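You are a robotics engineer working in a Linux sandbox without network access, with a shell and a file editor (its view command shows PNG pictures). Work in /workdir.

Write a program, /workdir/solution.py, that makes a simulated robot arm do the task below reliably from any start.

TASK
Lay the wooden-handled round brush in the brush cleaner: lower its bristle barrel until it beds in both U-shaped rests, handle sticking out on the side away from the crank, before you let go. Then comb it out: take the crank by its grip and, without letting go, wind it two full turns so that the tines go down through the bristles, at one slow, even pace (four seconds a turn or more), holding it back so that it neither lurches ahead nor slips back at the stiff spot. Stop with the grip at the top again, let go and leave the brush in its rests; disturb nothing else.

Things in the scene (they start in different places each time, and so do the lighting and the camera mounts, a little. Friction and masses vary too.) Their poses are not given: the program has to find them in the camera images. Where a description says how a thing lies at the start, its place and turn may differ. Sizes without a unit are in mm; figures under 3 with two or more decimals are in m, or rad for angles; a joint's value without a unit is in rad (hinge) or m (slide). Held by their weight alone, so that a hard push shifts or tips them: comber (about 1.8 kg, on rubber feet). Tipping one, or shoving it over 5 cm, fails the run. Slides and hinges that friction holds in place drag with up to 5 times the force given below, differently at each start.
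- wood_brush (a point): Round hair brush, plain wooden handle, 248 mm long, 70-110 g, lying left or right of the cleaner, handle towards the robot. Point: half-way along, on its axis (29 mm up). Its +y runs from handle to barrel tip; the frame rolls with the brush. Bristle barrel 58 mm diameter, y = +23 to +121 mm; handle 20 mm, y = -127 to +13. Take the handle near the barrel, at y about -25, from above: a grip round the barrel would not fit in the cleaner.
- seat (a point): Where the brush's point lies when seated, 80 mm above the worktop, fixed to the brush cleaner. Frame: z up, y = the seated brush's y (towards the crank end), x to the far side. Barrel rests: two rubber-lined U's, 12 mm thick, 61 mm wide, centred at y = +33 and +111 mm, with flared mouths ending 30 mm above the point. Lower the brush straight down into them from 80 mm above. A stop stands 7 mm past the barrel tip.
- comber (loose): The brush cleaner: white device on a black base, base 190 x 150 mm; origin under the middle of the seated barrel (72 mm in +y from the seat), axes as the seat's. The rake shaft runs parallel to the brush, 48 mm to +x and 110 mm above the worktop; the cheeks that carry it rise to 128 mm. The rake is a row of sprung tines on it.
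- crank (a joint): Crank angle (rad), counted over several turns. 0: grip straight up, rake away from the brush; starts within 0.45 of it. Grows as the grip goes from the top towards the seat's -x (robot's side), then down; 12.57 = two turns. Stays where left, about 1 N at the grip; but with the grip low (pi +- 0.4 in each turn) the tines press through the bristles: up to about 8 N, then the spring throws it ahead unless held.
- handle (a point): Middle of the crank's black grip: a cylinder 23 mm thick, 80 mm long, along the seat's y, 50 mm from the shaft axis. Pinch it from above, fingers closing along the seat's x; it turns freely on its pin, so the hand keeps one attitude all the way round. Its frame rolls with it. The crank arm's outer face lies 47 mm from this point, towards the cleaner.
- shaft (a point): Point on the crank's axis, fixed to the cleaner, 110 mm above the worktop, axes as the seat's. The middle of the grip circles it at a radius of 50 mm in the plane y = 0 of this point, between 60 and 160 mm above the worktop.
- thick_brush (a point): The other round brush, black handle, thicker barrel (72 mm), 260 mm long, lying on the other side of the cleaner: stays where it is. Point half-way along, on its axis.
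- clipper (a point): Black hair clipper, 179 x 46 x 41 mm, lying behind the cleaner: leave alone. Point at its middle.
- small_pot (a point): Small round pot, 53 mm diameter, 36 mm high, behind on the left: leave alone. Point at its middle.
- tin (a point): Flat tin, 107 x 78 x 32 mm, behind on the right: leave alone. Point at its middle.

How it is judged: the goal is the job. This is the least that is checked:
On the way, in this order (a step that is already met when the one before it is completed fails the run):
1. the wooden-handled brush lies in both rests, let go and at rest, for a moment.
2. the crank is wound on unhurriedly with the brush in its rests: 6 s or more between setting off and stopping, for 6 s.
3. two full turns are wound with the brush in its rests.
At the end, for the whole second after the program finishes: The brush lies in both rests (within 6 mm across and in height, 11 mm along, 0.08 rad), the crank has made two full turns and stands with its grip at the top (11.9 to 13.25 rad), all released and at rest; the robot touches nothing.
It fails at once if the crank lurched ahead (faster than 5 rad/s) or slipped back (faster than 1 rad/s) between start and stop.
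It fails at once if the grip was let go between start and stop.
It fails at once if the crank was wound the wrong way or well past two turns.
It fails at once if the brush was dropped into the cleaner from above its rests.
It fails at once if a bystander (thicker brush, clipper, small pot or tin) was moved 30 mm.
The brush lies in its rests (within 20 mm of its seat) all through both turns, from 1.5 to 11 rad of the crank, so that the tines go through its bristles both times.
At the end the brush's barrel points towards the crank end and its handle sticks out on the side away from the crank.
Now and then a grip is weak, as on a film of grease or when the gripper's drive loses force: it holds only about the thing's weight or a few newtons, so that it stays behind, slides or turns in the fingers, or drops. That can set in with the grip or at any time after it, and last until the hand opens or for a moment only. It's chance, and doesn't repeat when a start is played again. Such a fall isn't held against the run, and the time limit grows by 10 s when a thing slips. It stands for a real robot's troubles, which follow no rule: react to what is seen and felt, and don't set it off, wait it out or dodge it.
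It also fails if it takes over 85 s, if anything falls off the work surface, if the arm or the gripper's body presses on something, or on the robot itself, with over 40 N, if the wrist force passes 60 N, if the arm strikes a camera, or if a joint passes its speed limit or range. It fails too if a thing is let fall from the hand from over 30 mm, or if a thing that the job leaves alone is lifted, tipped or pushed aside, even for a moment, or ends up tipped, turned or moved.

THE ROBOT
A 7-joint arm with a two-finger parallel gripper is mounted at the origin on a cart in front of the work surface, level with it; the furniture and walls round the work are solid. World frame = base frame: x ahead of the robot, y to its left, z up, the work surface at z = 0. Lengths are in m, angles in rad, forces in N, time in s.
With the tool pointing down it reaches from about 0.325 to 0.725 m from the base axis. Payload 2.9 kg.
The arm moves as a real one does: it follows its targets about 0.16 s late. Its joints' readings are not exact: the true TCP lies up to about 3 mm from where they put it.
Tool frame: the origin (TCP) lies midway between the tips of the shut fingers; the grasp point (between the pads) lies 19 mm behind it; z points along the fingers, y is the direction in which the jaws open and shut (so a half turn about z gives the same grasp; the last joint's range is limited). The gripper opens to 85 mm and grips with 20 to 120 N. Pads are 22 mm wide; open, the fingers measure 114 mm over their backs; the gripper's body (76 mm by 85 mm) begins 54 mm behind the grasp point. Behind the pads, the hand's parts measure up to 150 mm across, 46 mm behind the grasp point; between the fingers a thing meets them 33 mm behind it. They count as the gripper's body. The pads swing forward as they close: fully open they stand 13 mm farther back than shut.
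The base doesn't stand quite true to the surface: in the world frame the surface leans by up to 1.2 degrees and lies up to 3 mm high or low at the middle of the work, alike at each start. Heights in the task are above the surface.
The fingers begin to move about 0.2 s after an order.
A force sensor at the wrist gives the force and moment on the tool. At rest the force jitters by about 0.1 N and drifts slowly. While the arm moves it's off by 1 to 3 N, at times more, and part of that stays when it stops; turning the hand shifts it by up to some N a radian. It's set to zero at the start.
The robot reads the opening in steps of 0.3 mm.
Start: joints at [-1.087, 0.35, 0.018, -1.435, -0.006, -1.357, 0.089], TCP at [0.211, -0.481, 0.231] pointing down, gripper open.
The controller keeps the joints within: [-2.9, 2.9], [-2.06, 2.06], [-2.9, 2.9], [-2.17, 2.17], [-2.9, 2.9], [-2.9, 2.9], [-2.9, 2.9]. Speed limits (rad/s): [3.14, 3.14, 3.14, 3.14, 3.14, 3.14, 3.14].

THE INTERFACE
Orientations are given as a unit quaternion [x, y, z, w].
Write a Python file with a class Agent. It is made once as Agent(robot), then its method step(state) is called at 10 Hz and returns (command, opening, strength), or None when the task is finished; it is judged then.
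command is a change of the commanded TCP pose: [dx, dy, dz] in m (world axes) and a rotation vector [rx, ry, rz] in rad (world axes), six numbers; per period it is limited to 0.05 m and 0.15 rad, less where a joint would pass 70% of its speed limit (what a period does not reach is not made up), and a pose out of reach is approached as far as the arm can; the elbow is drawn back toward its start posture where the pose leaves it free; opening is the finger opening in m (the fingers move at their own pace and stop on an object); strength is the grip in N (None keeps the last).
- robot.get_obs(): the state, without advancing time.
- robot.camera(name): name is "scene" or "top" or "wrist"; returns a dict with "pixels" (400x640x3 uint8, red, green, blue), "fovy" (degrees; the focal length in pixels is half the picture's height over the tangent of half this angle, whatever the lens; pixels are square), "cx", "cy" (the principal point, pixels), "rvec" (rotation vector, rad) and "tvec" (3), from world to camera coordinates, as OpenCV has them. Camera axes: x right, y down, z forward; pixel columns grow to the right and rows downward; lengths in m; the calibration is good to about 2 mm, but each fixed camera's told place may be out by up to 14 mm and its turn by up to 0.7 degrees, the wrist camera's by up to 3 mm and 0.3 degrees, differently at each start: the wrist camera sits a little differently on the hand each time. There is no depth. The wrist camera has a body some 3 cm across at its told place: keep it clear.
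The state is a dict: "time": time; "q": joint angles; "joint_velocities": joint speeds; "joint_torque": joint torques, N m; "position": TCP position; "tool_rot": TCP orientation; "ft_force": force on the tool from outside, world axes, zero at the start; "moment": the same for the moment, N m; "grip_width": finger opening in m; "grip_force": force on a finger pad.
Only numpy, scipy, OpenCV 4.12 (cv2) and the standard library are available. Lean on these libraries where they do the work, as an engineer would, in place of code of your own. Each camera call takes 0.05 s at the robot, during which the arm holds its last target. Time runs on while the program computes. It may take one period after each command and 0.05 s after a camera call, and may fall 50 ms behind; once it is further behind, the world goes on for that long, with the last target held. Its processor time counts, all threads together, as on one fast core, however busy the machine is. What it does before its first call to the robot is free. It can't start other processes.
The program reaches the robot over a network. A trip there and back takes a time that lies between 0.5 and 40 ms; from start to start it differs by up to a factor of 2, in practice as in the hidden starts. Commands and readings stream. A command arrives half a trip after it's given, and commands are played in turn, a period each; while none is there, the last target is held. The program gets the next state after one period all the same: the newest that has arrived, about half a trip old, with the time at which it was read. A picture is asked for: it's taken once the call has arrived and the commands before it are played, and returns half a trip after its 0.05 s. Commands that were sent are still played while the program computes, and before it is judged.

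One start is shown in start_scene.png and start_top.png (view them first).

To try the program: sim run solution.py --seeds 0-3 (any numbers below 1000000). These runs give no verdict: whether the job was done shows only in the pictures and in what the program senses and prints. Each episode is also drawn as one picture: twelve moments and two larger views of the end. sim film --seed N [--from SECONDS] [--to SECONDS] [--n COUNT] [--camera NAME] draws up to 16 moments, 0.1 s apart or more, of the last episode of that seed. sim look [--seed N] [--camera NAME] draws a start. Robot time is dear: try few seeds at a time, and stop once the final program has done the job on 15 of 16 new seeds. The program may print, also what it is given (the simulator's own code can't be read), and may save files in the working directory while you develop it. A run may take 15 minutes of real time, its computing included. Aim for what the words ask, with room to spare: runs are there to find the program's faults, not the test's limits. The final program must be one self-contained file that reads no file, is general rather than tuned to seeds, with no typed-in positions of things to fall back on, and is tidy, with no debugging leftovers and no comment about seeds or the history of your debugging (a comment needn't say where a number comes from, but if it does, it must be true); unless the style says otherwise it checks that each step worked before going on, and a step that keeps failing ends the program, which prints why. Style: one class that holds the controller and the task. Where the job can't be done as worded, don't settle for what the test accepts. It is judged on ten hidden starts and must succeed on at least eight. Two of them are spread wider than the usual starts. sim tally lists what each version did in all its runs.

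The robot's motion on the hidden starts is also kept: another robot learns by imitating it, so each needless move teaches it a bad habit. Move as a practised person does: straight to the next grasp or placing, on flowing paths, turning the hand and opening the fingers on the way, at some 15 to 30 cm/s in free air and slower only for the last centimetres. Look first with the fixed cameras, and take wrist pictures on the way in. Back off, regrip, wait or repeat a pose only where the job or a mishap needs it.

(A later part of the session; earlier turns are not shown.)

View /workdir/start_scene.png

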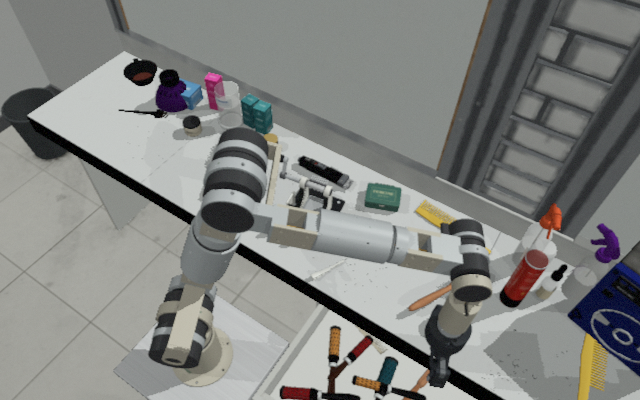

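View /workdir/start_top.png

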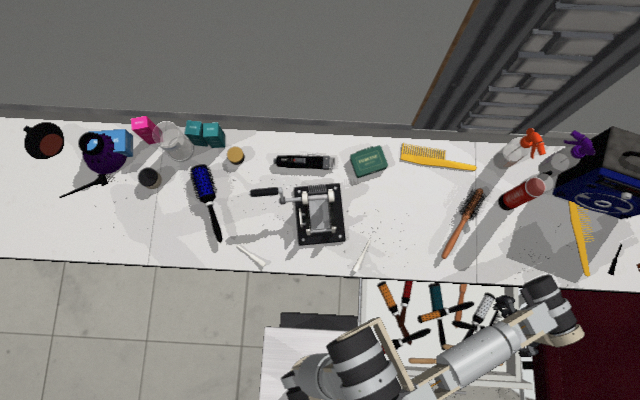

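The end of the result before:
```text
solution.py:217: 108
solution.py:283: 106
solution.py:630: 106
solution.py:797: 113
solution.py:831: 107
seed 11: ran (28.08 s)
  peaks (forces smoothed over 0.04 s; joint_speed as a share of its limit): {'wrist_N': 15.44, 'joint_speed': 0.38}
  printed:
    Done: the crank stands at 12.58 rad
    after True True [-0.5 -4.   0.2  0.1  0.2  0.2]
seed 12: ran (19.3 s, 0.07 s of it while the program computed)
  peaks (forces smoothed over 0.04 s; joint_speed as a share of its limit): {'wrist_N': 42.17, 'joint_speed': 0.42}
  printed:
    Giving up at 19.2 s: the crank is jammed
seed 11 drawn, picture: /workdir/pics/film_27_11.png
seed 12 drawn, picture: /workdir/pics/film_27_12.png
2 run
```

```bash
cd /workdir/dev; python3 show.py -1 n | cut -c1-150 | tail -14; python3 show.py -1 w; echo; python3 show.py -2 w 3
```

View /workdir/pics/film_27_12.png

```text
6.71 cleaner_edges [550.   -6.3  -4.7 -15.6   0.6  -0.6] 48 64
7.07 held_edges [530.8 -80.3 131.4 -15.6   0.6  -3.6] 54 64
7.07 cleaner_edges [550.2  -5.9  -4.7 -15.6   0.6  -0.5] 38 59
9.72 cleaner_edges [550.5  -4.2  -3.8 -15.6   0.5  -0.5] 74 118
9.72 brush_edges [530.9 -74.2  76.2 -15.7   0.6  -0.6] 152 172
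10.48 cleaner_edges [547.7  -4.8  -4.8 -15.5   0.5  -0.5] 52 104
10.48 grip_edges [652.3 129.7 152.3 -15.6   0.5  -0.5] 46 48
10.84 cleaner_edges [547.2  -5.6  -6.7 -15.4   0.5  -0.5] 45 72
10.84 grip_edges [651.8 127.8 148.  -15.8  15.5  -0.6] 40 48
25.1 cleaner_edges [546.9  -7.6  -5.9 -15.4   0.5  -0.5] 69 96
25.1 grip_edges [635.7 130.3 152.2 -15.6   0.5  -0.5] 38 48
25.1 end [546.9  -7.6  -5.9 -15.4   0.5  -0.5]
26.72 cleaner_edges [550.3  -6.6  -3.9 -15.6   0.3  -0.5] 84 104
26.72 brush_edges [530.  -79.2  76.9 -15.5   0.5  -0.3] 156 161
12.40 th-0.33 rad  3.5 tan  0.9 [ 0.3 -1.   3.6] [-0.2 -0.  -0.1] [-0. -0. -0.] [651.9 128.  134.4] w20.2 f98
12.50 th-0.33 rad  2.4 tan  0.8 [-0.  -1.7  2.6] [-0.3 -0.  -0.1] [-0. -0. -0.] [651.9 128.  134.5] w20.2 f98
12.60 th-0.33 rad  2.7 tan  1.3 [-0.3 -1.8  3. ] [-0.3  0.1 -0. ] [-0.  -0.1 -0. ] [652.  128.  134.5] w20.2 f98
12.70 th-0.33 rad  7.9 tan  0.7 [ 1.9 -0.8  7.7] [-0.1 -0.2 -0. ] [ 0.  -0.1  0.1] [652.6 127.9 133.9] w20.2 f98
12.80 th-0.22 rad  9.1 tan -3.3 [5.2 0.7 8.2] [ 0.1 -0.9 -0.1] [ 0.1 -0.1  0.3] [651.3 128.1 134.3] w20.2 f98
12.90 th-0.10 rad 10.0 tan -3.0 [4.  0.5 9.6] [ 0.1 -0.8 -0.1] [ 0.1 -0.   0.7] [647.1 129.3 135.5] w20.2 f99
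13.00 th0.01 rad 11.0 tan -3.1 [ 3.   0.1 11. ] [ 0.  -0.6 -0.1] [ 0. -0.  1.] [642.1 130.8 136.4] w20.2 f99
13.10 th0.12 rad 12.0 tan -3.4 [ 1.9 -0.2 12.3] [ 0.  -0.4 -0.1] [-0.1 -0.   1.5] [636.5 132.3 136.7] w20.2 f99
13.20 th0.24 rad 11.5 tan -3.3 [ 0.5 -0.2 11.9] [-0.1 -0.1 -0.2] [-0.3 -0.1  1.9] [630.7 134.4 136.1] w20.2 f99
13.30 th0.35 rad  9.9 tan -3.2 [-0.4 -1.1 10.4] [-0.2  0.1 -0.2] [-0.7 -0.1  2.4] [623.4 136.8 134.5] w20.2 f99
13.40 th0.47 rad  8.9 tan -2.0 [-2.2 -1.6  8.8] [-0.4  0.4 -0.2] [-1.1 -0.2  2.8] [616.2 139.1 131.6] w20.2 f99
13.50 th0.58 rad  8.7 tan -2.4 [-2.8 -2.7  8.6] [-0.5  0.5 -0.2] [-1.6 -0.4  3.1] [610.6 140.1 128.8] w20.2 f98
13.60 th0.69 rad  7.5 tan -1.3 [-3.8 -3.1  6.6] [-0.5  0.5 -0.2] [-2.1 -0.6  3.3] [605.5 140.9 125.4] w20.2 f98
13.70 th0.81 rad  5.1 tan -1.7 [-2.5 -2.7  4.8] [-0.4  0.4 -0.1] [-2.5 -0.7  3.3] [600.9 141.6 121.6] w20.2 f98
13.80 th0.92 rad  2.0 tan -1.6 [-0.7 -2.   2.5] [-0.3  0.  -0.1] [-2.8 -0.8  3.1] [597.4 142.5 117.6] w20.2 f98
13.90 th1.04 rad -1.0 tan -1.9 [ 1.8 -2.1  1.1] [-0.4 -0.3 -0. ] [-2.8 -1.   2.7] [595.  143.1 114.2] w20.2 f98
14.00 th1.15 rad -1.8 tan -2.1 [ 2.5 -1.7  1.2] [-0.3 -0.4 -0.1] [-2.7 -1.1  2.3] [592.8 143.6 110.3] w20.2 f98
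14.10 th1.27 rad -2.9 tan -1.6 [ 3.3 -2.2  0.7] [-0.3 -0.7 -0.1] [-2.5 -1.2  2. ] [590.8 144.  105.8] w20.2 f98
14.20 th1.38 rad -3.7 tan -1.6 [ 3.9 -3.1  0.8] [-0.5 -0.7 -0. ] [-2.3 -1.4  1.6] [589.  144.5 101.6] w20.2 f98
14.30 th1.49 rad -2.9 tan -1.6 [ 3.  -3.4  1.3] [-0.7 -0.6 -0. ] [-2.  -1.6  1.3] [588.2 144.7  98.2] w20.2 f98
14.40 th1.61 rad -2.6 tan -1.9 [ 2.5 -4.2  2. ] [-0.7 -0.5 -0. ] [-1.8 -1.8  1.1] [587.3 144.9  92.9] w20.2 f98
14.50 th1.72 rad -3.2 tan -1.7 [ 2.9 -4.5  2.2] [-0.7 -0.5  0. ] [-1.5 -2.1  1. ] [587.  144.9  85.8] w20.2 f98
14.60 th1.84 rad -2.9 tan -1.8 [ 2.4 -4.5  2.5] [-0.8 -0.4 -0. ] [-1.3 -2.4  0.8] [587.6 144.6  79.2] w20.2 f98
14.70 th1.95 rad -3.3 tan -2.5 [ 2.1 -5.1  3.6] [-1.  -0.5 -0. ] [-1.1 -2.7  0.7] [588.9 144.2  73.2] w20.2 f98
14.80 th2.06 rad -6.0 tan -1.9 [ 4.3 -6.   4.5] [-1.1 -0.9 -0. ] [-0.8 -3.1  0.7] [590.7 143.6  67.4] w20.2 f98
14.90 th2.18 rad -7.2 tan -1.9 [ 4.8 -3.9  5.7] [-0.8 -0.9  0. ] [-0.5 -3.3  0.7] [593.  143.1  61.2] w20.2 f98
15.00 th2.29 rad -7.6 tan -1.7 [ 4.6 -4.3  6.3] [-0.8 -0.9  0. ] [-0.3 -3.5  0.7] [595.8 142.5  56.2] w20.2 f98
15.10 th2.41 rad -8.6 tan -1.8 [ 4.4 -3.6  7.6] [-0.8 -0.8  0. ] [-0.2 -3.8  0.7] [599.4 141.5  51.9] w20.2 f98
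15.20 th2.52 rad -8.5 tan -2.0 [ 3.3 -3.2  8. ] [-0.6 -0.7 -0. ] [-0.1 -4.   0.5] [603.6 140.4  47.9] w20.2 f99
15.30 th2.64 rad -9.2 tan -1.9 [ 2.8 -2.   9. ] [-0.4 -0.6 -0. ] [-0.1 -4.1  0.3] [608.4 139.   44.5] w20.2 f99
15.40 th2.75 rad -9.6 tan -2.1 [ 1.7 -2.9  9.7] [-0.6 -0.4 -0. ] [-0.1 -4.2 -0.1] [613.8 137.6  41.4] w20.2 f99
15.50 th2.86 rad-11.5 tan -7.3 [-3.8 -2.7 13.1] [-0.7  0.5 -0. ] [-0.1 -4.4 -0.4] [617.5 137.1  39.2] w20.2 f99
15.60 th2.98 rad-12.7 tan -7.8 [-5.6 -2.6 13.8] [-1.   0.9 -0.1] [ 0.1 -4.6 -0.6] [620.9 137.4  36.4] w20.2 f99
15.70 th3.09 rad-14.0 tan -7.1 [-6.4 -3.5 14.3] [-1.1  1.1 -0. ] [ 0.3 -4.8 -0.7] [625.8 136.1  35.1] w20.2 f99
15.80 th3.21 rad-14.0 tan -5.0 [-5.9 -3.7 13.6] [-1.  1.  0.] [ 0.5 -5.  -0.7] [631.6 134.3  34.8] w20.2 f99
15.90 th3.32 rad-12.9 tan -2.6 [-4.9 -3.4 12.2] [-0.8  0.7  0. ] [ 0.7 -5.2 -0.7] [638.1 132.2  35.5] w20.2 f99
16.00 th3.43 rad-11.7 tan  0.5 [-2.9 -2.4 11.3] [-0.7  0.6  0. ] [ 0.9 -5.3 -0.7] [644.5 130.1  37.2] w20.2 f99
16.10 th3.55 rad-10.9 tan  0.8 [-3.6 -2.3 10.3] [-0.6  0.6  0. ] [ 1.  -5.5 -0.6] [649.9 128.3  39.3] w20.2 f99
16.20 th3.66 rad-10.2 tan -1.1 [-6.  -3.9  8.3] [-0.8  1.   0. ] [ 1.1 -5.7 -0.3] [652.9 127.5  40.8] w20.2 f99
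16.30 th3.78 rad -5.9 tan -1.2 [-4.5 -3.7  4. ] [-0.7  0.8  0. ] [ 1.3 -5.9 -0.2] [657.2 126.4  43.4] w20.2 f98
16.40 th3.89 rad -1.3 tan -2.4 [-2.7 -2.6 -0.7] [-0.6  0.4  0. ] [ 1.6 -6.1 -0.3] [661.4 125.3  46.5] w20.2 f98
16.50 th4.00 rad -1.1 tan -2.2 [-2.3 -3.  -1. ] [-0.5  0.3 -0. ] [ 1.9 -6.3 -0.3] [667.2 123.9  51.3] w20.2 f98
16.60 th4.12 rad -1.9 tan -2.1 [-2.8 -2.8 -0.7] [-0.5  0.4 -0. ] [ 2.  -6.4 -0.1] [672.1 122.7  56.7] w20.2 f98
16.70 th4.23 rad -4.2 tan -1.8 [-4.5 -0.5  0.3] [-0.2  0.7 -0. ] [ 1.8 -6.5  0.3] [675.8 121.8  62.2] w20.2 f98
16.80 th4.35 rad -3.3 tan -2.5 [-4.  -1.4 -1.2] [-0.2  0.6  0. ] [ 1.6 -6.6  0.5] [678.6 121.1  68. ] w20.2 f98
16.90 th4.46 rad -3.5 tan -1.8 [-3.8 -0.7 -0.9] [-0.2  0.7 -0. ] [ 1.4 -6.6  0.8] [680.5 120.7  73.3] w20.2 f98
17.00 th4.58 rad -3.1 tan -2.1 [-3.3 -0.3 -1.7] [-0.1  0.5 -0.1] [ 1.1 -6.6  0.9] [681.5 120.5  77.5] w20.2 f98
17.10 th4.69 rad -2.2 tan -2.4 [-2.3  2.8 -2.4] [ 0.6  0.3 -0.1] [ 0.9 -6.4  1.1] [682.1 120.1  80.9] w20.2 f98
17.20 th4.80 rad -1.8 tan -2.4 [-1.5  3.5 -2.6] [ 0.7  0.2 -0.1] [ 0.8 -6.2  1.2] [683.1 119.4  86.8] w20.2 f98
17.30 th4.92 rad -1.0 tan -2.1 [-0.6  4.9 -2.2] [ 0.9  0.  -0.2] [ 0.6 -5.9  1.2] [683.  118.7  94.7] w20.2 f98
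17.40 th5.03 rad -1.3 tan -1.7 [-0.7  5.2 -2. ] [ 1.   0.1 -0.2] [ 0.5 -5.6  1.3] [681.9 118.3 101.6] w20.2 f98
17.50 th5.15 rad -2.1 tan -2.0 [-1.   4.6 -2.7] [ 0.9  0.2 -0.3] [ 0.2 -5.4  1.3] [680.6 117.7 107.6] w20.2 f98
17.60 th5.26 rad -3.2 tan -2.2 [-1.6  3.2 -3.6] [ 0.6  0.4 -0.4] [-0.1 -5.2  1.1] [679.2 117.  114. ] w20.2 f98
17.70 th5.37 rad -3.3 tan -2.2 [-1.2  2.8 -3.7] [ 0.7  0.3 -0.4] [-0.5 -5.   0.9] [676.1 117.9 119.1] w20.2 f98
17.80 th5.49 rad -1.4 tan -1.9 [ 0.3  3.8 -2.3] [ 0.7  0.  -0.4] [-0.7 -4.8  0.6] [672.2 119.4 123.5] w20.2 f98
17.90 th5.60 rad -0.5 tan -1.4 [ 0.8  4.2 -1.3] [ 0.9 -0.2 -0.4] [-0.9 -4.5  0.4] [667.5 121.1 127.4] w20.2 f98
18.00 th5.72 rad -0.5 tan -2.3 [ 1.7  4.9 -1.6] [ 1.  -0.3 -0.4] [-1.  -4.2  0.1] [662.1 123.  130.7] w20.2 f98
18.10 th5.83 rad -1.2 tan -1.8 [ 1.1  4.4 -1.9] [ 0.9 -0.3 -0.3] [-1.1 -4.  -0.2] [656.4 124.5 133.4] w20.2 f98
18.20 th5.95 rad -1.4 tan -2.0 [ 1.4  4.2 -2. ] [ 0.8 -0.3 -0.3] [-1.1 -3.7 -0.7] [651.4 126.  135.3] w20.2 f98
18.30 th6.06 rad -0.1 tan -1.9 [ 1.8  3.7 -0.5] [ 0.8 -0.4 -0.3] [-1.1 -3.5 -1.1] [646.4 127.4 136.6] w20.2 f98
18.40 th6.17 rad  1.4 tan -1.9 [2.1 3.6 1.2] [ 0.7 -0.4 -0.3] [-1.  -3.3 -1.3] [641.2 129.  137.4] w20.2 f99
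18.50 th6.29 rad  2.7 tan -2.1 [2.  3.3 2.7] [ 0.6 -0.4 -0.3] [-0.8 -3.1 -1.5] [635.8 130.5 137.5] w20.2 f99
18.60 th6.40 rad  4.3 tan -1.5 [1.  2.7 4.5] [ 0.5 -0.3 -0.3] [-0.6 -2.9 -1.4] [630.4 132.1 136.9] w20.2 f99
18.70 th6.52 rad  5.4 tan -1.9 [0.6 1.8 5.7] [ 0.3 -0.1 -0.3] [-0.5 -2.8 -1.2] [625.  133.6 135.7] w20.2 f99
18.80 th6.63 rad  5.5 tan -1.7 [-0.3  1.3  5.7] [ 0.2  0.  -0.3] [-0.4 -2.7 -1. ] [619.6 135.1 134. ] w20.2 f99
18.90 th6.74 rad  5.1 tan -2.2 [-0.3  0.8  5.5] [ 0.2  0.1 -0.3] [-0.3 -2.7 -0.8] [614.6 136.5 131.6] w20.2 f99
19.00 th6.86 rad  4.1 tan -1.7 [-0.8  0.2  4.4] [ 0.1  0.1 -0.3] [-0.2 -2.7 -0.6] [609.7 137.7 128.7] w20.2 f99
19.10 th6.97 rad  3.0 tan -1.5 [-0.7  0.2  3.3] [ 0.   0.1 -0.3] [-0.1 -2.7 -0.5] [605.1 138.9 125.1] w20.2 f99
19.20 th7.09 rad  2.9 tan -2.0 [-0.7  0.5  3.4] [ 0.1  0.1 -0.3] [-0.1 -2.6 -0.4] [601.4 139.9 121.4] w20.2 f99
19.30 th7.20 rad  2.3 tan -2.4 [-0.3  0.6  3.3] [ 0.   0.1 -0.3] [-0.1 -2.6 -0.2] [598.1 140.8 117.3] w20.2 f99
19.40 th7.32 rad  2.1 tan -1.6 [-1.   0.2  2.4] [ 0.   0.1 -0.3] [-0.1 -2.6 -0.1] [595.2 141.5 112.8] w20.2 f99
19.50 th7.43 rad  1.4 tan -1.9 [-0.5  0.3  2.3] [ 0.   0.1 -0.2] [-0.1 -2.6  0. ] [592.9 142.1 108.1] w20.2 f99
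19.60 th7.54 rad  0.8 tan -1.9 [-0.2  0.2  2. ] [ 0.1  0.  -0.2] [-0.1 -2.5  0.2] [591.1 142.5 103.6] w20.2 f99
19.70 th7.66 rad  0.5 tan -1.8 [-0.1  0.1  1.8] [ 0.   0.  -0.2] [-0.1 -2.5  0.3] [590.1 142.7  99.8] w20.2 f99
19.80 th7.77 rad -0.4 tan -2.4 [ 0.6 -0.8  2.3] [-0.2 -0.1 -0.2] [-0.  -2.6  0.4] [589.4 142.9  96.5] w20.2 f99
19.90 th7.89 rad -0.1 tan -1.8 [-0.  -2.2  1.8] [-0.3 -0.  -0.3] [-0.  -2.7  0.5] [588.7 143.   90.4] w20.2 f99
20.00 th8.00 rad  0.0 tan -1.7 [-0.3 -2.   1.7] [-0.4 -0.  -0.3] [-0.1 -2.8  0.6] [588.7 142.9  83.7] w20.2 f99
20.10 th8.11 rad -0.4 tan -1.4 [-0.  -2.4  1.5] [-0.4 -0.  -0.2] [-0.1 -3.   0.7] [589.5 142.5  77.3] w20.2 f99
20.20 th8.23 rad -1.8 tan -2.2 [ 0.8 -1.9  2.6] [-0.3 -0.1 -0.2] [-0.1 -3.1  0.8] [591.  142.   71.5] w20.2 f99
20.30 th8.34 rad -2.4 tan -2.3 [ 1.  -1.9  3.2] [-0.3 -0.3 -0.2] [-0.2 -3.2  0.9] [593.1 141.3  65.8] w20.2 f99
20.40 th8.46 rad -7.1 tan -1.9 [4.8 0.2 5.6] [ 0.1 -0.8 -0.2] [-0.  -3.2  1.1] [595.7 140.4  60.4] w20.2 f99
20.50 th8.57 rad -7.1 tan -2.0 [ 4.  -0.1  6.2] [-0.1 -0.8 -0.2] [-0.  -3.2  1.3] [598.3 139.5  55.7] w20.2 f99
20.60 th8.69 rad -7.7 tan -1.8 [ 3.9 -0.5  6.9] [-0.  -0.7 -0.2] [-0.1 -3.2  1.4] [601.9 138.5  51.5] w20.2 f99
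20.70 th8.80 rad -8.4 tan -1.9 [3.3 0.  7.9] [-0.  -0.7 -0.2] [-0.3 -3.2  1.4] [606.  137.3  47.8] w20.2 f99
20.80 th8.91 rad -9.3 tan -2.1 [ 2.7 -0.2  9.1] [-0.1 -0.6 -0.2] [-0.5 -3.3  1.3] [610.6 136.   44.4] w20.2 f99
20.90 th9.03 rad -9.6 tan -2.3 [ 1.6 -1.7  9.7] [-0.2 -0.4 -0.2] [-0.7 -3.4  1. ] [615.9 134.5  41.5] w20.2 f99
21.00 th9.14 rad-12.3 tan -6.2 [-2.5 -1.6 13.5] [-0.5  0.4 -0.2] [-0.8 -3.4  0.9] [619.2 134.3  39.2] w20.2 f100
21.10 th9.26 rad-12.9 tan -7.6 [-5.3 -2.3 14. ] [-0.9  0.8 -0.3] [-0.9 -3.6  0.7] [622.  134.8  36.5] w20.2 f100
21.20 th9.37 rad-14.3 tan -6.7 [-5.9 -2.3 14.7] [-0.9  1.1 -0.3] [-1.  -3.7  0.7] [626.8 133.4  35.3] w20.2 f100
21.30 th9.48 rad-13.7 tan -4.9 [-5.7 -2.9 13.4] [-0.9  1.  -0.3] [-1.  -3.9  0.6] [632.1 131.7  34.7] w20.2 f100
21.40 th9.60 rad-12.5 tan -2.8 [-4.9 -3.3 11.8] [-0.8  0.8 -0.2] [-1.1 -4.1  0.5] [638.  129.6  35.2] w20.2 f100
21.50 th9.71 rad-11.1 tan -0.2 [-3.4 -3.  10.6] [-0.6  0.6 -0.2] [-1.1 -4.3  0.4] [644.1 127.3  36.8] w20.2 f100
21.60 th9.83 rad -8.7 tan  0.8 [-2.7 -2.5  8.4] [-0.4  0.4 -0.2] [-1.1 -4.4  0.3] [649.7 125.3  39. ] w20.2 f99
21.70 th9.94 rad -6.2 tan -1.7 [-4.5 -2.7  4.6] [-0.5  0.7 -0.2] [-1.  -4.6  0.1] [653.6 124.3  40.7] w20.2 f99
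21.80 th10.06 rad -2.9 tan -2.0 [-3.3 -3.3  1.1] [-0.5  0.5 -0.2] [-0.8 -4.8 -0.1] [657.2 123.3  42.6] w20.2 f99
21.90 th10.17 rad  1.7 tan -2.9 [-1.  -1.9 -3.2] [-0.4  0.1 -0.2] [-0.5 -4.9 -0.5] [662.7 121.8  46.3] w20.2 f98
22.00 th10.28 rad  2.9 tan -3.0 [ 0.3 -1.8 -4.2] [-0.3 -0.2 -0.1] [-0.  -5.  -0.8] [668.4 120.6  51.2] w20.2 f98
22.10 th10.40 rad  2.9 tan -2.6 [ 0.9 -2.3 -3.8] [-0.3 -0.2 -0.1] [ 0.3 -5.1 -1. ] [672.9 119.9  56.7] w20.2 f98
22.20 th10.51 rad  2.0 tan -1.8 [ 0.9 -1.9 -2.5] [-0.3 -0.2 -0.1] [ 0.6 -5.3 -1. ] [676.6 119.   62.2] w20.2 f98
22.30 th10.63 rad  2.0 tan -2.9 [ 0.9 -1.5 -3.4] [-0.3 -0.2 -0.1] [ 0.9 -5.4 -0.9] [679.3 118.3  67.6] w20.2 f98
22.40 th10.74 rad  1.8 tan -2.3 [ 1.1 -1.7 -2.7] [-0.3 -0.2 -0.1] [ 1.1 -5.5 -0.8] [681.3 117.9  73. ] w20.2 f98
22.50 th10.85 rad  1.7 tan -2.3 [ 1.3 -1.5 -2.5] [-0.3 -0.2 -0.1] [ 1.3 -5.5 -0.7] [682.4 117.7  77.5] w20.2 f98
22.60 th10.97 rad  1.3 tan -2.4 [ 1.2 -0.4 -2.5] [-0.  -0.3 -0.1] [ 1.4 -5.6 -0.5] [683.  117.6  81.3] w20.2 f98
22.70 th11.08 rad  3.3 tan -3.6 [ 3.6  0.8 -3.3] [ 0.2 -0.6 -0. ] [ 1.7 -5.5 -0.3] [683.2 117.5  85. ] w20.2 f98
22.80 th11.20 rad  3.0 tan -2.3 [ 3.4  2.2 -1.7] [ 0.4 -0.6 -0.1] [ 1.9 -5.4 -0. ] [683.1 117.6  92.2] w20.2 f98
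22.90 th11.31 rad  2.3 tan -2.6 [ 3.   1.7 -1.8] [ 0.4 -0.5 -0.1] [ 2.  -5.3  0.2] [682.  118.   99.5] w20.2 f98
23.00 th11.42 rad  0.1 tan -1.6 [ 0.8  1.9 -1.4] [ 0.4 -0.2 -0.2] [ 1.9 -5.2  0.5] [680.1 118.6 106.1] w20.2 f98
23.10 th11.54 rad -2.9 tan -2.7 [-1.1  1.  -3.8] [ 0.3  0.2 -0.2] [ 1.5 -5.1  0.5] [677.2 119.5 112.6] w20.2 f98
23.20 th11.65 rad -5.4 tan -2.1 [-3.  -1.3 -5. ] [-0.1  0.5 -0.2] [ 0.9 -5.2  0.3] [674.2 120.4 117.5] w20.2 f98
23.30 th11.77 rad -4.7 tan -2.3 [-1.7  1.  -4.9] [ 0.2  0.3 -0.2] [ 0.4 -5.1  0.1] [670.9 121.3 121.7] w20.2 f98
23.40 th11.88 rad -3.4 tan -2.2 [-0.5  0.9 -4.1] [ 0.2  0.1 -0.2] [-0.  -5.1 -0.2] [666.4 122.6 126.1] w20.2 f98
23.50 th12.00 rad -4.0 tan -1.8 [-0.6  0.7 -4.4] [ 0.1  0.  -0.1] [-0.4 -5.  -0.6] [662.2 123.8 129.4] w20.2 f98
23.60 th12.11 rad -2.6 tan -2.0 [ 0.6  1.7 -3.2] [ 0.3 -0.1 -0.1] [-0.7 -4.9 -1.1] [658. 125. 132.] w20.2 f98
23.70 th12.22 rad -1.2 tan -1.7 [ 1.2  2.5 -1.8] [ 0.4 -0.3 -0.1] [-0.8 -4.8 -1.5] [652.9 126.4 134.3] w20.2 f98
23.80 th12.34 rad  0.3 tan -1.5 [ 1.5  2.7 -0. ] [ 0.5 -0.4 -0. ] [-0.9 -4.6 -1.8] [647.7 127.8 136. ] w20.2 f98
23.90 th12.45 rad  1.9 tan -1.8 [2.  2.9 1.7] [ 0.5 -0.4 -0. ] [-0.8 -4.4 -2. ] [643.1 129.1 136.9] w20.2 f99
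24.00 th12.57 rad  3.1 tan -1.8 [1.8 3.4 3.1] [ 0.5 -0.4 -0. ] [-0.8 -4.2 -2.1] [639.5 130.1 137.3] w20.2 f99

15.19 th-0.13 rad  3.4 tan -2.4 [2.8 0.9 3.1] [ 0.1 -0.5  0. ] [-0.  0. -0.] [693.   82.  137.9] w20.2 f98
15.49 th-0.13 rad 14.8 tan -3.6 [ 5.5  3.1 14.2] [ 0.4 -0.9 -0. ] [0.  0.1 0.3] [692.   82.3 137.3] w20.2 f99
15.79 th0.21 rad 12.3 tan -3.8 [ 1.2  1.1 12.8] [ 0.  -0.2 -0.2] [-0.2  0.3  1.3] [677.3  86.4 136.1] w20.2 f99
16.09 th0.55 rad  9.6 tan -3.0 [-2.5 -0.3  9.7] [-0.1  0.5 -0.1] [-1.2  0.3  2.4] [657.9  88.6 128.8] w20.2 f99
16.39 th0.90 rad  1.4 tan -3.1 [ 0.8 -0.6  3.3] [-0.1 -0.1 -0. ] [-2.   0.3  2.3] [645.8  90.2 117.5] w20.2 f98
16.69 th1.24 rad -5.0 tan -3.5 [ 5.9 -0.5  1.7] [-0.  -0.9  0. ] [-1.1  0.2  1.2] [639.2  91.2 106.3] w20.2 f98
16.99 th1.58 rad -1.1 tan -3.0 [ 1.1 -1.7  3. ] [-0.3 -0.2  0. ] [-0.3  0.1  0.7] [636.6  91.5  94. ] w20.2 f98
17.29 th1.93 rad -2.1 tan -2.5 [ 1.1 -1.8  3.1] [-0.3 -0.2  0. ] [-0.  -0.2  0.6] [638.5  90.9  73.4] w20.2 f98
17.59 th2.27 rad -9.2 tan -2.7 [ 5.3 -0.   8. ] [-0.1 -0.9  0.1] [ 0.9 -0.3  1.1] [646.6  89.1  57. ] w20.2 f99
17.89 th2.61 rad-10.0 tan -3.1 [ 2.3 -1.1 10.3] [-0.2 -0.4  0. ] [ 0.9 -0.4  1.2] [660.   86.5  45.1] w20.2 f99
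18.19 th2.96 rad-12.8 tan -8.8 [-6.3 -1.9 14.2] [-0.9  1.1  0. ] [ 0.7 -0.6  0.7] [671.5  86.5  37. ] w20.2 f99
18.49 th3.30 rad-13.9 tan -4.2 [-6.3 -1.7 13. ] [-0.7  1.1  0. ] [ 0.7 -1.   0.6] [688.2  82.8  35.7] w20.2 f99
18.79 th3.64 rad-11.9 tan -1.9 [-7.4 -2.9  9.5] [-0.6  1.4 -0. ] [ 0.5 -1.5  1.1] [703.7  78.9  41.3] w20.2 f99
19.09 th3.99 rad-17.0 tan-22.5 [-27.6  -8.8  -5.5] [-0.8  2.5  0. ] [-0.4 -2.5  1.9] [707.7  78.   46.1] w19.9 f102
```

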